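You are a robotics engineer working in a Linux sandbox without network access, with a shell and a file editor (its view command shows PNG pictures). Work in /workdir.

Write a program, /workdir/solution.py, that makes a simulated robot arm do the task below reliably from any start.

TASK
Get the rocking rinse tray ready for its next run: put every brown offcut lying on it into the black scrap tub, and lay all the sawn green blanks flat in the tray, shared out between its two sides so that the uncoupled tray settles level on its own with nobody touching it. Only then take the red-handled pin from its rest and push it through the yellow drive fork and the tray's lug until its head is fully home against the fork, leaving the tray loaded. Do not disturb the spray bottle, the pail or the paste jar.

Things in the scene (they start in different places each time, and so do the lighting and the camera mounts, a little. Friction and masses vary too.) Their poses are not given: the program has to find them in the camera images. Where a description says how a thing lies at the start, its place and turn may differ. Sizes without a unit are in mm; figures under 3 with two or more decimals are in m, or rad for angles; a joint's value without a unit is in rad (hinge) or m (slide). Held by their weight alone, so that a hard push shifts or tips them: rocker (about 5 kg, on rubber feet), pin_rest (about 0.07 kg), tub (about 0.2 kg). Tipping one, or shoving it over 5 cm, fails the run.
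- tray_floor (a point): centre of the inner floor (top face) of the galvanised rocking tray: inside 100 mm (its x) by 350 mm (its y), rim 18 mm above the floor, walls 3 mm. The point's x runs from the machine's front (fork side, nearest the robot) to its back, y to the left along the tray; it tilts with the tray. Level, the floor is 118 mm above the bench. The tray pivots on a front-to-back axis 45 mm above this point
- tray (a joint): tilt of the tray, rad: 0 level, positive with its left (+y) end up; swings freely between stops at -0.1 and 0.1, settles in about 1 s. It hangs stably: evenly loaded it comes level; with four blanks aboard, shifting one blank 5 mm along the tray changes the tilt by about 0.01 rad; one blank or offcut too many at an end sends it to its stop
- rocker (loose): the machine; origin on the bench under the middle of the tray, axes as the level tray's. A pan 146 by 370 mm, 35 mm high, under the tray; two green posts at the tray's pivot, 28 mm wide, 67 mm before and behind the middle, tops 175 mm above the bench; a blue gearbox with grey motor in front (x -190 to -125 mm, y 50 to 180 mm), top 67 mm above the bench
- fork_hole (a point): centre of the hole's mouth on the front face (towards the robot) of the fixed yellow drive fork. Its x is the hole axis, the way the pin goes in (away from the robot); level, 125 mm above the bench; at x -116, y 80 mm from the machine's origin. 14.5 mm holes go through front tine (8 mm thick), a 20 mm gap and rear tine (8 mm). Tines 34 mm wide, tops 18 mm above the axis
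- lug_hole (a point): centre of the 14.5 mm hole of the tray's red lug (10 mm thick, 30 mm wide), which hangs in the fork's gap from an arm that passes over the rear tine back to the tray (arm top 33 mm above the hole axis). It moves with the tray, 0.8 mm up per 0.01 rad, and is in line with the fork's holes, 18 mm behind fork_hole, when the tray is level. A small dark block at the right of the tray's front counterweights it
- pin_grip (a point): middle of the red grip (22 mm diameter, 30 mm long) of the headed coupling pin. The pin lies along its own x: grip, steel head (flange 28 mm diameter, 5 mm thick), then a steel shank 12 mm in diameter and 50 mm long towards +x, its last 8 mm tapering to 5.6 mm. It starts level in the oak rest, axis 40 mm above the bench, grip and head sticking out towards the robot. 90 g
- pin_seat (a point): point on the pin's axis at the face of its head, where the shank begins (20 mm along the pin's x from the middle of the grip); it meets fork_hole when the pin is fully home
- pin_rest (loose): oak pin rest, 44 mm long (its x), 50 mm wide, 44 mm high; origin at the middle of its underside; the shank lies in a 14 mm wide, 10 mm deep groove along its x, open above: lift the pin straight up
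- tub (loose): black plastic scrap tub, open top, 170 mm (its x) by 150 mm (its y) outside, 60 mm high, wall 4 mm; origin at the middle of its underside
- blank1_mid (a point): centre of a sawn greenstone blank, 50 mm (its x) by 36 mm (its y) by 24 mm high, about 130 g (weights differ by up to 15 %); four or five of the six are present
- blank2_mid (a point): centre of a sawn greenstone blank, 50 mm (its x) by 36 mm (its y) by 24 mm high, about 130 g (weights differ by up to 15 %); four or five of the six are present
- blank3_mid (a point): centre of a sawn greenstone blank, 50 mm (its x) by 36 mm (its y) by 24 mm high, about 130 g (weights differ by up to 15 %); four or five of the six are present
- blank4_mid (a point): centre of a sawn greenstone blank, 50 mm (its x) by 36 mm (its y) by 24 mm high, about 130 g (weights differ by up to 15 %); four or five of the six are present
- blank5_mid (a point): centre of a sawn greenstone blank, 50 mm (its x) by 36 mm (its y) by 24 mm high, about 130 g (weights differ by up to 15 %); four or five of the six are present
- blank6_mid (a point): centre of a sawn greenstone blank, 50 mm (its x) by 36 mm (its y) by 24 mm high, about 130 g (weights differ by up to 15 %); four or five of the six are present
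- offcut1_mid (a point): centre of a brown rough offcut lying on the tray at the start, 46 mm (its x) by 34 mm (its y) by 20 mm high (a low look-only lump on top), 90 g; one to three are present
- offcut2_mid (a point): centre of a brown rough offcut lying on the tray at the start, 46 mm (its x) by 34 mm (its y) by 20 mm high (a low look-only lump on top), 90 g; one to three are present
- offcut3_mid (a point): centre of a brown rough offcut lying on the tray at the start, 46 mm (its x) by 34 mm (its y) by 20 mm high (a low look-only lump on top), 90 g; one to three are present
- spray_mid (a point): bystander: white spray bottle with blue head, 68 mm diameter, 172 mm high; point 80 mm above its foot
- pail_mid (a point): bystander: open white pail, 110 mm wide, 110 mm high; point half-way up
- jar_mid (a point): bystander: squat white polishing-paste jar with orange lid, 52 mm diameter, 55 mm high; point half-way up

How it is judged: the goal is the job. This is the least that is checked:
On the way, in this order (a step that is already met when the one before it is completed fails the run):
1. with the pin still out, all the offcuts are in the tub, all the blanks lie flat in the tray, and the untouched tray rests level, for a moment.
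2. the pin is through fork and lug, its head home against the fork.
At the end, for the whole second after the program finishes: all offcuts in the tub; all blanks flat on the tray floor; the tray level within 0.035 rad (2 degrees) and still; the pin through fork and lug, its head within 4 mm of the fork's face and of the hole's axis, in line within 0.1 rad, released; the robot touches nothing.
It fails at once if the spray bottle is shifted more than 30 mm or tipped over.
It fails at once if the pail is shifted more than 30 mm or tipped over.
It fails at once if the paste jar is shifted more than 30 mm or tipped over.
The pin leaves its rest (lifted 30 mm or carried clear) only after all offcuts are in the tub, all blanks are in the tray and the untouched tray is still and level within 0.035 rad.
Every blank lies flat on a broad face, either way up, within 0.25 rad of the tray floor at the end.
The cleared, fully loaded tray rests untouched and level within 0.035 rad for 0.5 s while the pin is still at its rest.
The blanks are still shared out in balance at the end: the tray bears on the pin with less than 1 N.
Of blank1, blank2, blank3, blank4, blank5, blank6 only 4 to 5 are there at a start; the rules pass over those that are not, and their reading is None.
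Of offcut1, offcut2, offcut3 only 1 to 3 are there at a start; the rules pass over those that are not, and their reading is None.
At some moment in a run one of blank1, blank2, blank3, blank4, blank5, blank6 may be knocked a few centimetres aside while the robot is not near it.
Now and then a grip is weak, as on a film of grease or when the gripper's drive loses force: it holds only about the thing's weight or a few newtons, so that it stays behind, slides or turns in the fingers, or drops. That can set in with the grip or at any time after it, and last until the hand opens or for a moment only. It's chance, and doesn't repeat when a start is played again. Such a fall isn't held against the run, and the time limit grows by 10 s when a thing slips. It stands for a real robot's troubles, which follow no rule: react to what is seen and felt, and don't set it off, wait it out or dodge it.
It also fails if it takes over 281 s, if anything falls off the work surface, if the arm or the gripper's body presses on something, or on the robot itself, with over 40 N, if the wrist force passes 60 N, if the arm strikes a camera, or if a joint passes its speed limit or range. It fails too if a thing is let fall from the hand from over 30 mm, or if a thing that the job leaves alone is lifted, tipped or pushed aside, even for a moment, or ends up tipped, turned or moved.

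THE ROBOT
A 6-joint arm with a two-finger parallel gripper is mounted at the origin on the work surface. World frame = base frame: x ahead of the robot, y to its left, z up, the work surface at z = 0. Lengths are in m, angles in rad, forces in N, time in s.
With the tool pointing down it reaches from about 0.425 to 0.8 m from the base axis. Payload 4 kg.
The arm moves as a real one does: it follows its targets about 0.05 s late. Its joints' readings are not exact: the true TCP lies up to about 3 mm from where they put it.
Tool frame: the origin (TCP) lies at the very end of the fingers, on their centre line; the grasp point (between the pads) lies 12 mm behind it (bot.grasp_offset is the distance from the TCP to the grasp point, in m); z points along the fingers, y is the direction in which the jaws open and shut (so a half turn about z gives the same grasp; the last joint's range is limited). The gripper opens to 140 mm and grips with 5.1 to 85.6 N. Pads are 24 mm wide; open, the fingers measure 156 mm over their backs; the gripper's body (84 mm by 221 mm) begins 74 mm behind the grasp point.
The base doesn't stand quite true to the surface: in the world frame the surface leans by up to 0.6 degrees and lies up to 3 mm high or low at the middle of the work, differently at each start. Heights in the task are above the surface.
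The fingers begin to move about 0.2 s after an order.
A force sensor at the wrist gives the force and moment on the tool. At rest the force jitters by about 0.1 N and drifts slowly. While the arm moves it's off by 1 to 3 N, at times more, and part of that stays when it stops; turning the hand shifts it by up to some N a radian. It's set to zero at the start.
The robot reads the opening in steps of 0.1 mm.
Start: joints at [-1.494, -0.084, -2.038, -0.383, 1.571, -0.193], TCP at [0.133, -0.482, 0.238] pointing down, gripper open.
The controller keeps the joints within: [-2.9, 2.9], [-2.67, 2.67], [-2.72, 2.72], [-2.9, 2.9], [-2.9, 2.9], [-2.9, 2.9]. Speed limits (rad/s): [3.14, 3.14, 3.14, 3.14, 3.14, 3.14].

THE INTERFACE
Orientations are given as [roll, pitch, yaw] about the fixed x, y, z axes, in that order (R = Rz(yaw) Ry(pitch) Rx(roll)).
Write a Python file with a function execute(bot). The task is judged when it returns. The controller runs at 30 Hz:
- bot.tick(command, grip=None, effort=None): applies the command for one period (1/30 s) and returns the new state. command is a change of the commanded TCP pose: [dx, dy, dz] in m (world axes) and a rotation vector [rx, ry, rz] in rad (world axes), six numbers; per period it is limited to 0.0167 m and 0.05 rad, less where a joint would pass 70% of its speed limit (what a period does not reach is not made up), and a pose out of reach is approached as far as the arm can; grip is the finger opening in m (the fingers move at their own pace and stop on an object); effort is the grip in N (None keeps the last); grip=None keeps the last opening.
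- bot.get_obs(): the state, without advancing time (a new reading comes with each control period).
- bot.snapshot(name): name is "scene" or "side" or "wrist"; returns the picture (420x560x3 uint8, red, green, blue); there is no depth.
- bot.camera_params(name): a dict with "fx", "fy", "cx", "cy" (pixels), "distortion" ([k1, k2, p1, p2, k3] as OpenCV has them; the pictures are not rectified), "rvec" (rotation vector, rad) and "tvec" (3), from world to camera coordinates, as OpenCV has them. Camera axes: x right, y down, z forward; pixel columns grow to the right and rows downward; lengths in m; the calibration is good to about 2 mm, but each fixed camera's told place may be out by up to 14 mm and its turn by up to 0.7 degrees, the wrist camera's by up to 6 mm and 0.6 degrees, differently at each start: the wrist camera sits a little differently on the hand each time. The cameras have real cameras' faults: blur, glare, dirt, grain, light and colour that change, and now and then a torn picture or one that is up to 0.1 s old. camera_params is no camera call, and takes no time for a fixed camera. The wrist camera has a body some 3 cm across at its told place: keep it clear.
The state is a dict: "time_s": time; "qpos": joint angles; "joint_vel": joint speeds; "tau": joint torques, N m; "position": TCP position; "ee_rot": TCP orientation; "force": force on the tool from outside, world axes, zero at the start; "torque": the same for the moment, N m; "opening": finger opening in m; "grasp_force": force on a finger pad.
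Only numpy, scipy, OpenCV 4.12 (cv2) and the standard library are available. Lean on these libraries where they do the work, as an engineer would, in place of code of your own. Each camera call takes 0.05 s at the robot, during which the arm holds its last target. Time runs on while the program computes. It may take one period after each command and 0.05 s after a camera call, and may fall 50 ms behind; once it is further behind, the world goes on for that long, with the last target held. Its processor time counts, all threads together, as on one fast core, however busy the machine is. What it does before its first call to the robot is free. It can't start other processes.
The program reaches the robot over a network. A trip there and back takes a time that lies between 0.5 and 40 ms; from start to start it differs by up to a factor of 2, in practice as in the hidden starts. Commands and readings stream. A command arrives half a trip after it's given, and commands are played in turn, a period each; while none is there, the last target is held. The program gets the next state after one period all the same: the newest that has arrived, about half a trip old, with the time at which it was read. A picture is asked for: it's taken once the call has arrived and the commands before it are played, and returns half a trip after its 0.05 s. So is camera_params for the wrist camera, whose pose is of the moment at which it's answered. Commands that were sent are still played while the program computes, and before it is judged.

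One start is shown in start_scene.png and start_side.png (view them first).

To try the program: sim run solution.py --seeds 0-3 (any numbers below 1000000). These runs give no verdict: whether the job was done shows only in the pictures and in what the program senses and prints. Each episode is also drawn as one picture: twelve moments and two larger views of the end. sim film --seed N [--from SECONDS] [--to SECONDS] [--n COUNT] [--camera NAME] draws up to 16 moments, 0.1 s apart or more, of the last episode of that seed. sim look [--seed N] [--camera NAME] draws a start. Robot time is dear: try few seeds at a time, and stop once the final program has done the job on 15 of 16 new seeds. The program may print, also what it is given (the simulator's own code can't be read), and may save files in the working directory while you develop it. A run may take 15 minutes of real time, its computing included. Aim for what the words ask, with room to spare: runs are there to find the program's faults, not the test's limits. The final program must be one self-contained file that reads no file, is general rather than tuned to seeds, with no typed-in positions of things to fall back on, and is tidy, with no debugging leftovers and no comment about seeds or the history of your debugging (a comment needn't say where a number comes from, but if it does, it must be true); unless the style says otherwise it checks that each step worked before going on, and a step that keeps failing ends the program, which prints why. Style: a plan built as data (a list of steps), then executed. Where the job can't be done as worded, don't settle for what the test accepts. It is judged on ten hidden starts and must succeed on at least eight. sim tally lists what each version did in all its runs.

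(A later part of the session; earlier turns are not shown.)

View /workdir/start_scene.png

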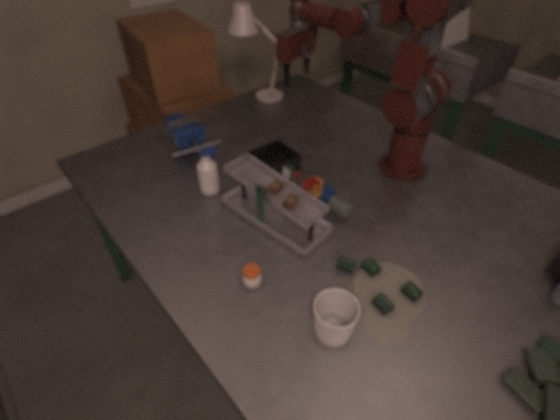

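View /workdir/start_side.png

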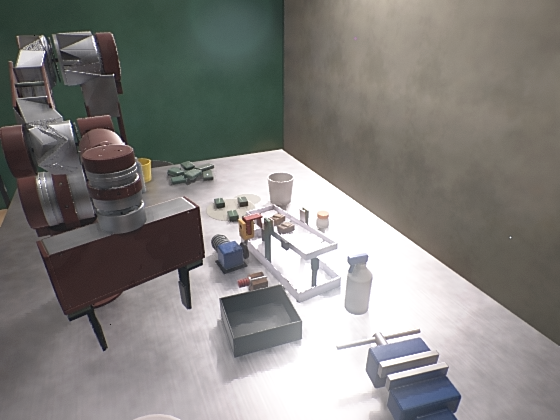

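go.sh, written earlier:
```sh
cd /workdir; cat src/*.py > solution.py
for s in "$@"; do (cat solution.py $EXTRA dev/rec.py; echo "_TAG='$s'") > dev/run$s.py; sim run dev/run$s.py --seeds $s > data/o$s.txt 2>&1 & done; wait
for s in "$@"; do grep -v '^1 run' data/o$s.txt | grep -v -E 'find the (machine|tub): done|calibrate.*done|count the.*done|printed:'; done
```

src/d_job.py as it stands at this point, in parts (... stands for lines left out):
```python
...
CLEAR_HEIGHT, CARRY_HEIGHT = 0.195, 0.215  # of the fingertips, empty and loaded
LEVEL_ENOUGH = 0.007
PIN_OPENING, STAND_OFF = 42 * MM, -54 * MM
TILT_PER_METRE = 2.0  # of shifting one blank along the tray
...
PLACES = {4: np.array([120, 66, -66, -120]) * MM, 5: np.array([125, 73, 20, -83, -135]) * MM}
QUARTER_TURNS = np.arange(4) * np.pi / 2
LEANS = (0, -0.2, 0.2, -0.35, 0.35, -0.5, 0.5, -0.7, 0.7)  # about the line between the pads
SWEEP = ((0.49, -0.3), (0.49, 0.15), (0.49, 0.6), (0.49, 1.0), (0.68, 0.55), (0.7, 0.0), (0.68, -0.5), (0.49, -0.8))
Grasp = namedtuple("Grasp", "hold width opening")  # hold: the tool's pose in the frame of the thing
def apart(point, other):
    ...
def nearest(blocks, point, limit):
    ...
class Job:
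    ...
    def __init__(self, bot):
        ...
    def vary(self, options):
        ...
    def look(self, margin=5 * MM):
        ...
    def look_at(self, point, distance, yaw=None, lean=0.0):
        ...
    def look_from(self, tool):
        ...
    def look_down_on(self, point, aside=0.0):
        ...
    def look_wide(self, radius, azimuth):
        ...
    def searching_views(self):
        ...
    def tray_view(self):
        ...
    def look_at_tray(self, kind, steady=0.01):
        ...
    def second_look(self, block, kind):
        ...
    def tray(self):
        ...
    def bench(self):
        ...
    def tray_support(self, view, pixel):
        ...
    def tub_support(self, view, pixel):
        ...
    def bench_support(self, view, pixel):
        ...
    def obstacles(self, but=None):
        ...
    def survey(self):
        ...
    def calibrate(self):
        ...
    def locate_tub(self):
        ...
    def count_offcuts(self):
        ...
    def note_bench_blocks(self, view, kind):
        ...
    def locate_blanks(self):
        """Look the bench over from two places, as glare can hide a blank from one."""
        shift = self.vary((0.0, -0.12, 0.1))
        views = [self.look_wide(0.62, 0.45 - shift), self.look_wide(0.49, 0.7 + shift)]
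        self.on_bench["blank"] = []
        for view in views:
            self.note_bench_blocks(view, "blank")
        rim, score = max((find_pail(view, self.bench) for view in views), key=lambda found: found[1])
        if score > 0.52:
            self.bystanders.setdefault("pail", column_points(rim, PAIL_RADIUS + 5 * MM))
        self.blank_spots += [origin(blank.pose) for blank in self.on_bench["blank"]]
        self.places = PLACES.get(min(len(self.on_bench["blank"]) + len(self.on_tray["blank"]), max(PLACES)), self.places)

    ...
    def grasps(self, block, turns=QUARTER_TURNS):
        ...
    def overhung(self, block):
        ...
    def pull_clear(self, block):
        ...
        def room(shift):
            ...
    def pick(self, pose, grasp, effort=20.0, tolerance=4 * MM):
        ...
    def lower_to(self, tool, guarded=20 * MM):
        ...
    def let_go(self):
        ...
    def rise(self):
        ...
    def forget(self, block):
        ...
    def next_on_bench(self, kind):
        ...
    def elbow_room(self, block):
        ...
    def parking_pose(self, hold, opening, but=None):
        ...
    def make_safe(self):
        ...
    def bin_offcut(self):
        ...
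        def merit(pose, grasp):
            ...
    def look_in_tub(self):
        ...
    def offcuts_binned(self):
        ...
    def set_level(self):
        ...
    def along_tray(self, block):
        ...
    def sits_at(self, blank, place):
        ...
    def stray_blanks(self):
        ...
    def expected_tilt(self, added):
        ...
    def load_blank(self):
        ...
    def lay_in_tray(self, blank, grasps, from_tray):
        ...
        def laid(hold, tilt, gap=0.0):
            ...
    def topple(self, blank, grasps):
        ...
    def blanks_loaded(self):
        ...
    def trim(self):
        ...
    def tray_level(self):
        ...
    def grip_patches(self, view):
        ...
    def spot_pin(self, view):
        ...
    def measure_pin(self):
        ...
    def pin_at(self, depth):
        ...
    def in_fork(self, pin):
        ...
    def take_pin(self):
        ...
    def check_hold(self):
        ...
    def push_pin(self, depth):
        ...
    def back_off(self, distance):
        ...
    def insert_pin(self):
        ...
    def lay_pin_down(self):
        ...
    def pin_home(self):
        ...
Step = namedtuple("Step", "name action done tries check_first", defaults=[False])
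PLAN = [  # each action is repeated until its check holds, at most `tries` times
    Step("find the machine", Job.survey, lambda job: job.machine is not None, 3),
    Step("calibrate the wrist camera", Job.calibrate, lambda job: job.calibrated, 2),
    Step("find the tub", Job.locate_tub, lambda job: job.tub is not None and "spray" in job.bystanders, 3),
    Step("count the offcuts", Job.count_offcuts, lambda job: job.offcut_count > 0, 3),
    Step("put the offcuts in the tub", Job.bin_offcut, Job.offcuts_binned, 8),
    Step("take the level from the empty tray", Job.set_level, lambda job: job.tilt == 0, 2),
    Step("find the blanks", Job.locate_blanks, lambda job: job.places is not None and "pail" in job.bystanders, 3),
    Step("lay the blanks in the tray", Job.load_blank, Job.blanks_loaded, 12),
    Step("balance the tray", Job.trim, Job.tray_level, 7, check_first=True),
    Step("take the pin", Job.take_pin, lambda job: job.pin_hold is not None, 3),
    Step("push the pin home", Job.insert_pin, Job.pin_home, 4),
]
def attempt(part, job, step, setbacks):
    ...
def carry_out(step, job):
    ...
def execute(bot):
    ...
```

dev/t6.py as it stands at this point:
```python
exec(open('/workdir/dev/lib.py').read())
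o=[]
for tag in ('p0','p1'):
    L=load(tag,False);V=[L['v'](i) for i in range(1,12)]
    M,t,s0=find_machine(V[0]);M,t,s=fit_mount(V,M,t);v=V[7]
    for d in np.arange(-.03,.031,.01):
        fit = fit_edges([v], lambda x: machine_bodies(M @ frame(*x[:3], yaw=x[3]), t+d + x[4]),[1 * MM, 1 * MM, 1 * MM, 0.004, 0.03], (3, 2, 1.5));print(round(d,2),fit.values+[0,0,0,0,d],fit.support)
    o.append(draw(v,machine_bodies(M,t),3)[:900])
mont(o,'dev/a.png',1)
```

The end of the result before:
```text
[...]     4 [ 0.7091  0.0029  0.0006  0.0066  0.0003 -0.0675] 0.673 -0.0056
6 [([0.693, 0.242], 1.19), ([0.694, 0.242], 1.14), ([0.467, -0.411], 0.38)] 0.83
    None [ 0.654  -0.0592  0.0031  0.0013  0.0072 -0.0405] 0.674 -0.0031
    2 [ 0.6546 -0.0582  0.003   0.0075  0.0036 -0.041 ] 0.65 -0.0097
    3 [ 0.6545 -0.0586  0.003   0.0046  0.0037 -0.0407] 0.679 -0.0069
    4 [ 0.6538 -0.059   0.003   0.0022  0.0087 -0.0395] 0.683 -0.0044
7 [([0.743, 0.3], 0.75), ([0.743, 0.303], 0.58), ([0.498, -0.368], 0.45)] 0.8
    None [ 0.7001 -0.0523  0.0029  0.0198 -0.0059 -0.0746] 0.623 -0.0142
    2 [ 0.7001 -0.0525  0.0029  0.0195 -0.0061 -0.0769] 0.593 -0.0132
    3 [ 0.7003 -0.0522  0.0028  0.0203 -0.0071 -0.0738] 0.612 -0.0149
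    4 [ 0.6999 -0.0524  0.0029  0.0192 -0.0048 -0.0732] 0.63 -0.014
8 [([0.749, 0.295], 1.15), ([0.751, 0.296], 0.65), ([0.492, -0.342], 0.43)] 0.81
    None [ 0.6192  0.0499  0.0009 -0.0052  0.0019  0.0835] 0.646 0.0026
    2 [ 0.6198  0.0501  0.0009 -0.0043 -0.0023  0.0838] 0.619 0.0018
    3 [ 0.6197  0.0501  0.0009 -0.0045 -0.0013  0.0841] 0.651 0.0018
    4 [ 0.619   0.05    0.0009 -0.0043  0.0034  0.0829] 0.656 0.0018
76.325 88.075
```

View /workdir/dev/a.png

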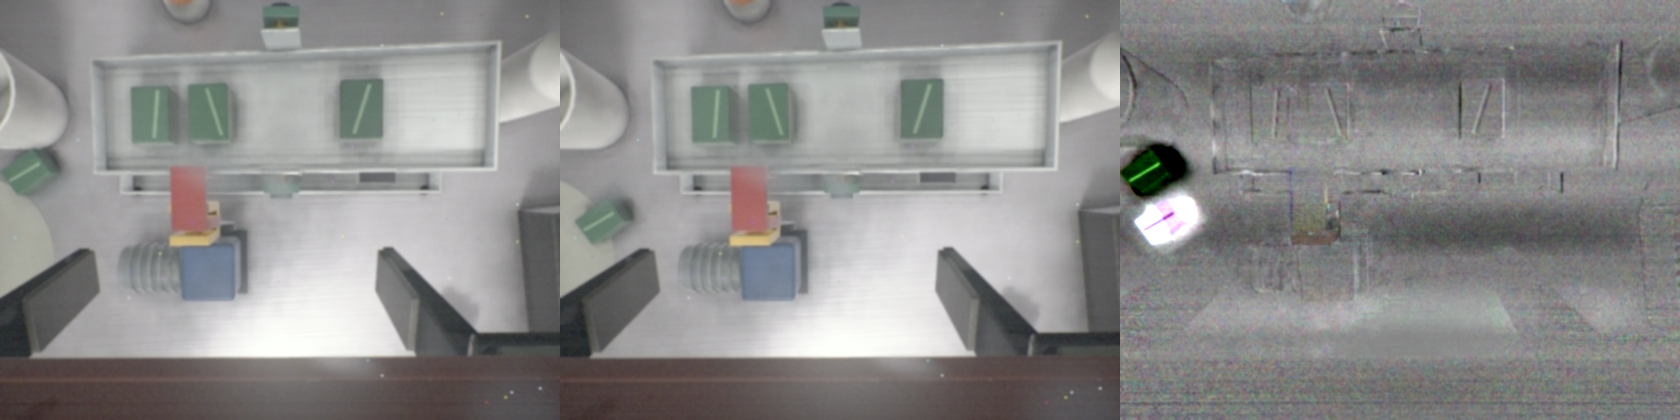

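```bash
cd /workdir; python3 - <<'E'
exec(open('dev/ed.py').read())
with F('d_job.py') as f:
    f.r('''        rim, score = find_pail(views[0], self.bench)
        if score > 0.25:''','''        rim, score = max((find_pail(view, self.bench) for view in views), key=lambda found: found[1])
        if score > 0.52:''')
E
cat > dev/inject.py <<'E'

_I=dict(n=0,done=set(),left=0)
_co=Arm.close_on
def _close(self,*a): _co(self,*a);_I['n']+=1
Arm.close_on=_close
_s0=Arm.step
def _istep(self,pose):
    j=_J[0]
    if self.held_width and _I['left']==0:
        p=apply(inv(j.machine),origin(self.pose));w=self.held_width;pin=j.pin_hold is not None;blank=j.places is not None and not pin;off=j.places is None
        C={'9':dict(a=off and p[1]<-.2 and p[2]>.2,b=blank and p[2]>.2 and p[1]<.33,c=pin and p[2]>.13),
           '10':dict(a=blank and p[1]<.12 and p[2]>.2 and len(j.on_tray['blank'])==2,c=pin and p[2]<.13 and -.16<p[0]<-.15 and abs(p[1]-.08)<.005),
           '11':dict(c=pin and p[2]>.04 and p[2]<.06)}[_TAG]
        for k,c in C.items():
            if c and k not in _I['done']: _I['done'].add(k);_I['left']=9;self.grip=w+.02;print('inject',k,round(self.state['time_s'],1))
    if _I['left']:
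        _I['left']-=1
        if _I['left']==0 and self.held_width: self.grip=0.0
    _s0(self,pose)
Arm.step=_istep
def _stand(job):
    if _TAG!='11': return
    b=job.next_on_bench('blank')
    g=max((o for o in job.grasps(b) if o[0].width>.045),key=lambda o:o[1]+300*o[0].hold[2,2])[0]
    tip=1.45;hold=min((frame(z=(.024*np.cos(tip)+.036*np.sin(tip))/2+.002,roll=r)@g.hold for r in (tip,-tip)),key=lambda h:h[2,2])
    place,tool=job.parking_pose(hold,g.opening,b);job.pick(b.pose,g);job.forget(b);job.lower_to(tool);job.let_go();job.locate_blanks()
PLAN.insert(7,Step('stand',_stand,lambda j:True,1))
E
time EXTRA=dev/inject.py bash dev/go.sh 9 10 11; for s in 9 10 11; do echo; grep -E 'find_blocks|fit_pin' data/r$s.txt; done
```

```text
seed 9: ran (167.47 s, 5.46 s of it while the program computed)
  peaks (forces smoothed over 0.04 s; joint_speed as a share of its limit): {'wrist_N': 3.73, 'joint_speed': 0.53}
    inject a 20.8
     21.5 s  put the offcuts in the tub: it slipped out of the fingers
     44.6 s  put the offcuts in the tub: one offcut is nowhere to be seen
     64.0 s  put the offcuts in the tub: one offcut is nowhere to be seen
     83.4 s  put the offcuts in the tub: one offcut is nowhere to be seen
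    102.8 s  put the offcuts in the tub: one offcut is nowhere to be seen
    122.2 s  put the offcuts in the tub: one offcut is nowhere to be seen
    141.7 s  put the offcuts in the tub: one offcut is nowhere to be seen
    161.1 s  put the offcuts in the tub: one offcut is nowhere to be seen
    Stopped: could not put the offcuts in the tub: one offcut is nowhere to be seen.
seed 9 drawn, picture: /workdir/pics/film_23_9.png
seed 10: ran (183.45 s, 4.04 s of it while the program computed)
  peaks (forces smoothed over 0.04 s; joint_speed as a share of its limit): {'wrist_N': 18.85, 'joint_speed': 0.61}
     33.1 s  put the offcuts in the tub: it slipped out of the fingers
     49.4 s  put the offcuts in the tub: done
     49.4 s  take the level from the empty tray: done
     52.9 s  find the blanks: done
     52.9 s  stand: done
    inject a 89.8
     90.5 s  lay the blanks in the tray: it slipped out of the fingers
    128.3 s  lay the blanks in the tray: done
    139.2 s  balance the tray: done
    147.4 s  take the pin: done
    HELD [-0.0002  0.      0.    ] 3.388085864149572e-19 0.5
    inject c 154.5
    INS -0.011404291812451003 True [-0.0114  0.0003 -0.0002]
    HOME [-0.0175 -0.0004  0.    ] 0.3181818181818182
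    INS 0.0016284874243937268 True [0.0016 0.0002 0.001 ]
    HOME [-0.0026  0.0007  0.    ] 0.5454545454545454
    INS 0.0010620161013027874 True [0.0011 0.0002 0.0011]
    HOME [-0.0003  0.0003  0.    ] 0.5
    182.0 s  push the pin home: done
seed 10 drawn, picture: /workdir/pics/film_22_10.png
seed 11: ran (181.47 s, 4.49 s of it while the program computed)
  peaks (forces smoothed over 0.04 s; joint_speed as a share of its limit): {'wrist_N': 10.25, 'joint_speed': 0.54}
     27.7 s  put the offcuts in the tub: done
     27.7 s  take the level from the empty tray: done
     31.3 s  find the blanks: done
     49.6 s  stand: done
    138.2 s  lay the blanks in the tray: done
    148.0 s  balance the tray: done
    inject c 155.5
    156.0 s  take the pin: done
    156.2 s  push the pin home: it slipped out of the fingers
    HELD [0.0001 0.0001 0.    ] -6.90060670973544e-19 0.5471698113207547
    INS 0.0001215907643573311 True [ 0.0001  0.0002 -0.0013]
    HOME [-0.001   0.0005 -0.    ] 0.5454545454545454
    179.9 s  push the pin home: done
seed 11 drawn, picture: /workdir/pics/film_21_11.png

  15.7 v7 find_blocks 710,65 y29 h20 s0.87
  25.5 v9 find_blocks 
  28.1 v10 find_blocks 
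  29.8 v11 find_blocks 531,-246 y-267 h34 s0.80 | 531,-286 y-307 h46 s0.74
  31.6 v12 find_blocks 534,-262 y-283 h20 s0.72 | 518,-221 y-241 h34 s0.86
  33.3 v13 find_blocks 616,114 y85 h34 s0.63 | 514,-221 y-241 h20 s0.81 | 529,-265 y-285 h20 s0.74
  34.9 v14 find_blocks 
  36.4 v15 find_blocks 
  38.3 v16 find_blocks 
  40.6 v17 find_blocks 
  42.9 v18 find_blocks 528,-245 y-265 h34 s0.70
  44.6 v19 find_blocks 531,-248 y-270 h34 s0.82 | 520,-219 y-239 h34 s0.82
  47.3 v21 find_blocks 
  49.6 v22 find_blocks 
  51.7 v23 find_blocks 534,-262 y-283 h20 s0.71 | 518,-221 y-241 h34 s0.86
  53.5 v24 find_blocks 609,114 y85 h46 s0.63 | 514,-221 y-241 h20 s0.82 | 529,-264 y-285 h20 s0.69
  55.0 v25 find_blocks 
  56.6 v26 find_blocks 
  58.5 v27 find_blocks 
  60.4 v28 find_blocks 
  62.3 v29 find_blocks 528,-245 y-265 h34 s0.71
  64.0 v30 find_blocks 531,-249 y-270 h34 s0.81 | 520,-219 y-239 h34 s0.82
  66.7 v32 find_blocks 
  69.0 v33 find_blocks 
  71.2 v34 find_blocks 533,-263 y-284 h20 s0.75 | 518,-221 y-242 h34 s0.86
  72.9 v35 find_blocks 609,114 y85 h46 s0.62 | 514,-221 y-241 h20 s0.81 | 529,-264 y-285 h20 s0.69
  74.5 v36 find_blocks 
  76.1 v37 find_blocks 
  77.9 v38 find_blocks 
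  79.9 v39 find_blocks 
  81.7 v40 find_blocks 528,-245 y-265 h34 s0.71
  83.4 v41 find_blocks 531,-248 y-270 h34 s0.82 | 520,-219 y-239 h34 s0.83
  86.1 v43 find_blocks 
  88.3 v44 find_blocks 
  90.5 v45 find_blocks 534,-262 y-283 h20 s0.71 | 518,-221 y-241 h34 s0.87
  92.3 v46 find_blocks 609,114 y86 h46 s0.62 | 513,-221 y-241 h20 s0.80 | 529,-264 y-285 h20 s0.71
  93.8 v47 find_blocks 
  95.4 v48 find_blocks 
  97.3 v49 find_blocks 
  99.2 v50 find_blocks 
 101.1 v51 find_blocks 528,-245 y-265 h34 s0.71
 102.8 v52 find_blocks 531,-248 y-270 h34 s0.80 | 520,-219 y-239 h34 s0.82
 105.5 v54 find_blocks 
 107.7 v55 find_blocks 
 110.0 v56 find_blocks 533,-263 y-284 h20 s0.75 | 518,-222 y-242 h34 s0.88
 111.6 v57 find_blocks 513,-221 y-241 h20 s0.80 | 529,-264 y-285 h20 s0.71
 113.2 v58 find_blocks 
 114.8 v59 find_blocks 
 116.6 v60 find_blocks 
 118.6 v61 find_blocks 
 120.5 v62 find_blocks 528,-245 y-265 h34 s0.71
 122.2 v63 find_blocks 531,-248 y-270 h34 s0.79 | 520,-219 y-239 h34 s0.83
 124.9 v65 find_blocks 
 127.1 v66 find_blocks 
 129.4 v67 find_blocks 534,-262 y-283 h20 s0.71 | 518,-221 y-242 h34 s0.87
 131.1 v68 find_blocks 609,114 y85 h46 s0.64 | 513,-221 y-241 h20 s0.80 | 529,-264 y-285 h20 s0.70
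 132.7 v69 find_blocks 
 134.3 v70 find_blocks 
 136.2 v71 find_blocks 
 138.1 v72 find_blocks 
 140.0 v73 find_blocks 528,-245 y-265 h34 s0.71
 141.7 v74 find_blocks 531,-248 y-270 h34 s0.81 | 520,-219 y-239 h34 s0.83
 144.3 v76 find_blocks 
 146.6 v77 find_blocks 
 148.8 v78 find_blocks 534,-262 y-283 h20 s0.71 | 518,-221 y-242 h34 s0.87
 150.5 v79 find_blocks 615,115 y86 h34 s0.63 | 512,-222 y-241 h20 s0.81 | 529,-264 y-285 h20 s0.70
 152.1 v80 find_blocks 
 153.7 v81 find_blocks 
 155.5 v82 find_blocks 
 157.5 v83 find_blocks 
 159.4 v84 find_blocks 528,-245 y-265 h34 s0.71
 161.1 v85 find_blocks 531,-249 y-270 h34 s0.81 | 520,-219 y-239 h34 s0.82
 163.7 v87 find_blocks 
 165.9 v88 find_blocks 

  15.5 v7 find_blocks 607,-236 y-131 h20 s0.86 | 627,-132 y-25 h20 s0.90
  26.7 v8 find_blocks 547,-482 y-391 h20 s0.86
  28.8 v10 find_blocks 607,-236 y-131 h20 s0.85
  36.5 v12 find_blocks 607,-232 y-127 h20 s0.85
  47.2 v13 find_blocks 503,-424 y-338 h20 s0.94 | 547,-482 y-391 h20 s0.86
  49.4 v15 find_blocks 
  52.9 v17 find_blocks 576,183 y287 h24 s0.83 | 563,407 y508 h24 s0.82 | 448,379 y469 h24 s0.70
  52.9 v17 find_blocks 447,379 y469 h24 s0.83 | 577,182 y286 h24 s0.81 | 558,406 y507 h24 s0.75 | 378,307 y390 h24 s0.89
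  54.9 v18 find_blocks 576,183 y287 h24 s0.86 | 563,401 y503 h24 s0.75 | 446,381 y470 h24 s0.71
  67.3 v20 find_blocks 636,4 y119 h24 s0.85
  69.6 v21 find_blocks 562,406 y520 h24 s0.88 | 447,379 y482 h24 s0.84
  81.9 v23 find_blocks 630,-47 y67 h24 s0.92 | 635,4 y119 h24 s0.83
  84.0 v24 find_blocks 448,380 y482 h24 s0.80 | 378,307 y403 h24 s0.87
  93.7 v26 find_blocks 650,-136 y-20 h24 s0.94 | 630,-47 y67 h24 s0.93 | 635,4 y119 h24 s0.83
 105.6 v28 find_blocks 617,-179 y-66 h24 s0.92 | 630,-47 y67 h24 s0.93 | 635,4 y119 h24 s0.84
 107.0 v29 find_blocks 
 108.3 v30 find_blocks 
 109.8 v31 find_blocks 448,379 y481 h24 s0.84
 111.8 v32 find_blocks 448,379 y482 h24 s0.90
 124.6 v34 find_blocks 617,-177 y-66 h24 s0.89 | 611,-229 y-119 h24 s0.93 | 630,-44 y67 h24 s0.93 | 636,7 y119 h24 s0.85
 128.3 v36 find_blocks 
 128.3 v36 find_blocks 
 130.6 v38 find_blocks 611,-229 y-119 h24 s0.93 | 617,-177 y-66 h24 s0.89 | 631,-44 y67 h24 s0.93 | 636,7 y119 h24 s0.85
 139.2 v40 find_blocks 611,-228 y-119 h24 s0.95 | 617,-176 y-66 h24 s0.90 | 630,-52 y58 h24 s0.93 | 636,8 y119 h24 s0.83
 142.1 v42 fit_pin (array([ 0.4135, -0.1363,  0.0437,  0.0002,  0.0071,  0.4754]), np.float64(0.039725050368465784), np.float64(0.6086956521739131))
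 161.8 v46 fit_pin (array([ 0.4772, -0.016 ,  0.1129, -0.0032, -0.0544, -0.0261]), np.float64(0.10968140188169939), np.float64(0.3673469387755102))
 174.2 v49 fit_pin (array([ 0.4974, -0.0161,  0.1268, -0.0036, -0.1162, -0.0868]), np.float64(0.1237200497870813), np.float64(0.6020408163265306))

  15.0 v7 find_blocks 669,-204 y-74 h20 s0.89
  25.7 v8 find_blocks 379,-313 y-232 h20 s0.77
  27.7 v10 find_blocks 
  31.3 v12 find_blocks 504,186 y293 h24 s0.77 | 438,343 y439 h24 s0.80 | 560,416 y529 h24 s0.84 | 567,294 y409 h24 s0.82 | 483,299 y402 h24 s0.89
  31.3 v12 find_blocks 559,415 y528 h24 s0.89 | 505,187 y294 h24 s0.78 | 567,294 y409 h24 s0.75 | 438,343 y439 h24 s0.85 | 482,301 y403 h24 s0.81
  33.2 v13 find_blocks 559,416 y529 h24 s0.83 | 567,295 y410 h24 s0.78 | 436,343 y439 h24 s0.74 | 481,301 y404 h24 s0.77
  49.6 v15 find_blocks 503,188 y295 h24 s0.70 | 559,417 y529 h36 s0.86 | 438,343 y439 h24 s0.84 | 481,301 y404 h24 s0.88 | 567,295 y410 h24 s0.80
  49.6 v15 find_blocks 558,416 y528 h36 s0.80 | 438,342 y438 h24 s0.85 | 568,294 y409 h24 s0.85 | 503,186 y293 h24 s0.82 | 481,300 y403 h24 s0.88
  51.7 v16 find_blocks 558,417 y529 h36 s0.87 | 567,295 y410 h24 s0.78 | 436,343 y438 h24 s0.73 | 481,301 y404 h24 s0.78
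  65.0 v18 find_blocks 
  67.4 v19 find_blocks 562,411 y525 h24 s0.90 | 567,295 y410 h24 s0.77 | 445,346 y443 h24 s0.71 | 481,301 y404 h24 s0.78
  79.2 v21 find_blocks 704,-18 y123 h24 s0.87
  81.1 v22 find_blocks 503,185 y305 h24 s0.85 | 481,299 y414 h24 s0.84 | 437,342 y450 h24 s0.85 | 567,293 y421 h24 s0.89
  93.9 v24 find_blocks 696,-68 y72 h24 s0.92 | 704,-18 y123 h24 s0.84
  96.0 v25 find_blocks 567,294 y422 h24 s0.87 | 438,343 y451 h24 s0.84 | 481,300 y415 h24 s0.89
 108.5 v27 find_blocks 696,-68 y72 h24 s0.97 | 704,-18 y123 h24 s0.86 | 689,-119 y20 h24 s0.87
 110.7 v28 find_blocks 437,343 y451 h24 s0.87 | 480,300 y415 h24 s0.84
 123.2 v30 find_blocks 696,-68 y72 h24 s0.95 | 704,-18 y123 h24 s0.85 | 673,-221 y-83 h24 s0.92 | 689,-119 y20 h24 s0.88
 125.3 v31 find_blocks 481,300 y415 h24 s0.87
 138.2 v33 find_blocks 697,-63 y73 h24 s0.90 | 705,-13 y123 h24 s0.92 | 674,-216 y-83 h24 s0.93 | 667,-267 y-134 h24 s0.90 | 689,-114 y21 h24 s0.90
 138.9 v35 find_blocks 697,-63 y73 h24 s0.90 | 704,-13 y123 h24 s0.94 | 674,-216 y-83 h24 s0.93 | 667,-267 y-134 h24 s0.90 | 689,-114 y21 h24 s0.90
 148.0 v37 find_blocks 697,-64 y73 h24 s0.88 | 704,-14 y123 h24 s0.96 | 676,-201 y-66 h24 s0.93 | 689,-116 y20 h24 s0.89 | 667,-269 y-134 h24 s0.89
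 151.0 v39 fit_pin (array([ 0.4829, -0.134 ,  0.0388, -0.0039, -0.0074, -0.2329]), np.float64(0.039730816922867014), np.float64(0.6292134831460674))
 163.9 v43 fit_pin (array([ 0.4282, -0.1227,  0.016 , -0.0144,  0.1804, -0.2194]), np.float64(0.017333304978421095), np.float64(0.6966292134831461))

real	5m8.053s
user	0m0.139s
sys	0m0.070s
```

```bash
cd /workdir; python3 - <<'E'
exec(open('/workdir/dev/lib.py').read())
L=load(9);o=[draw(L['v'](i),[],1) for i in (9,10,11,12,17,18)]
L=load(10);o+=[draw(L['v'](i),[],1) for i in (44,45,47,48,50)]
L=load(11);o+=[draw(L['v'](i),[],1) for i in (43,)]
mont(o,'dev/a.png',3,1.1)
E
```

View /workdir/dev/a.png

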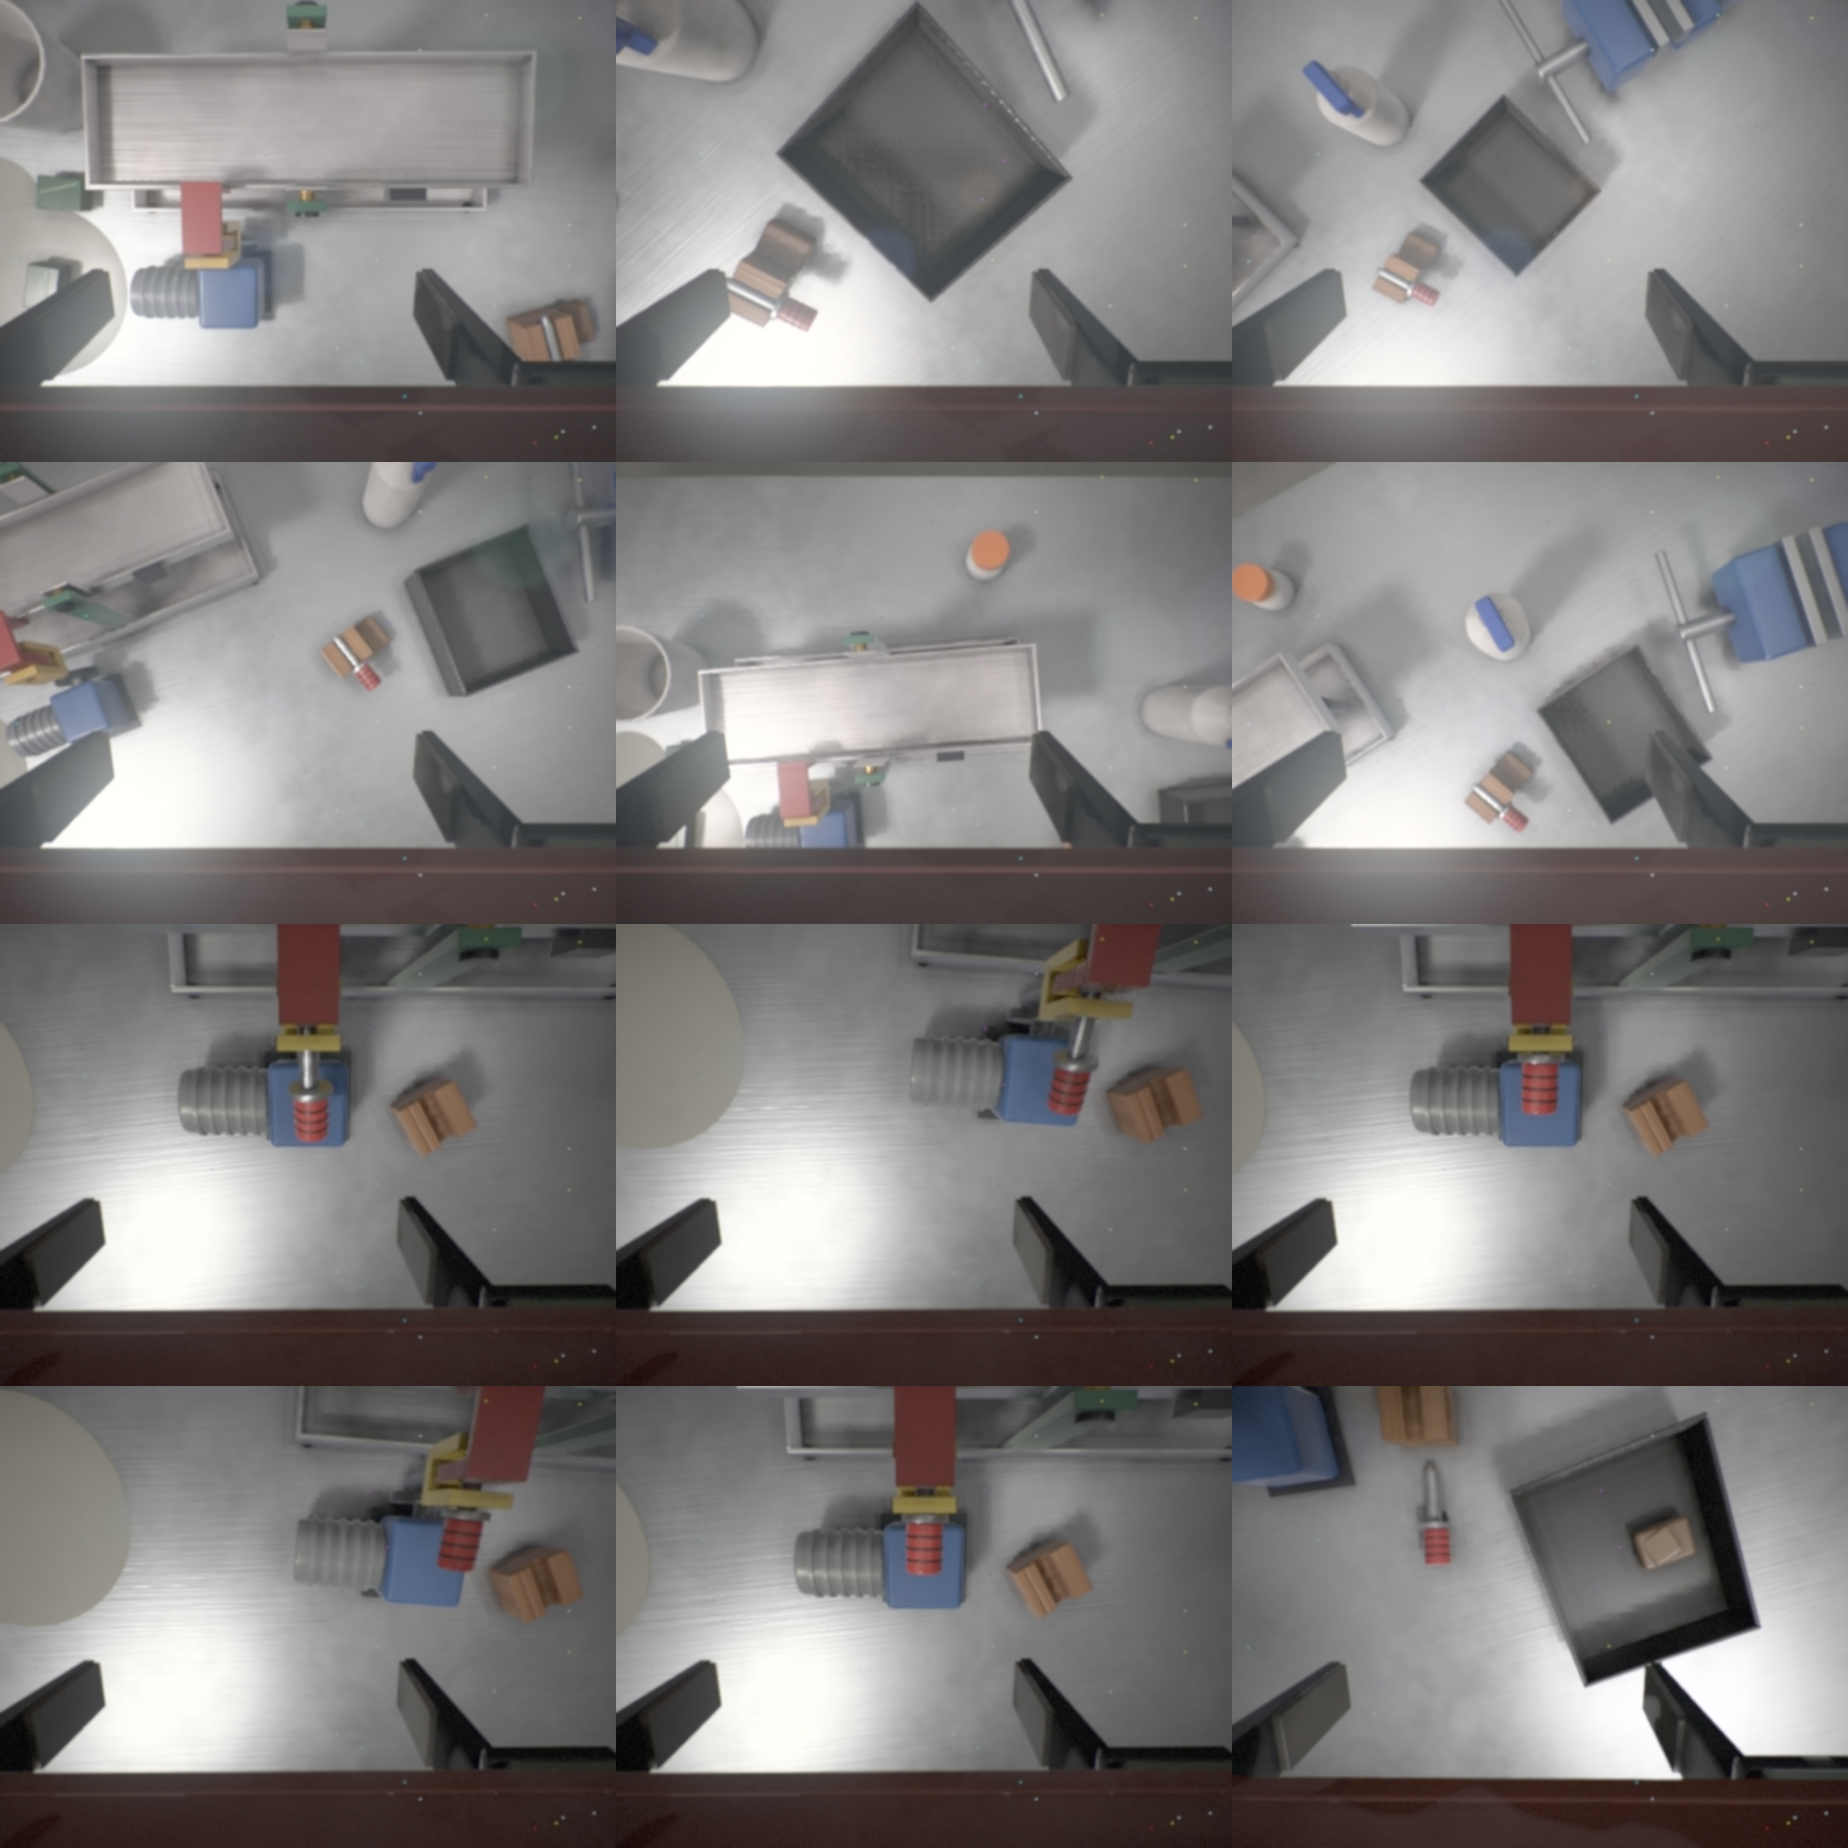

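```bash
cd /workdir; python3 - <<'E'
exec(open('/workdir/dev/lib.py').read())
L=load(10);V=[L['v'](i) for i in (24,29,30)]
L=load(9);V+=[L['v'](i) for i in (9,13,14)]
g=lambda v:cv2.cvtColor((v.tint('green')*1000).clip(0,255).astype('uint8'),cv2.COLOR_GRAY2BGR)
mont([draw(v,[],1) for v in V[:3]]+[g(v) for v in V[:3]]+[draw(v,[],1) for v in V[3:]]+[g(v) for v in V[3:]],'dev/a.png',3,1)
E
```

View /workdir/dev/a.png

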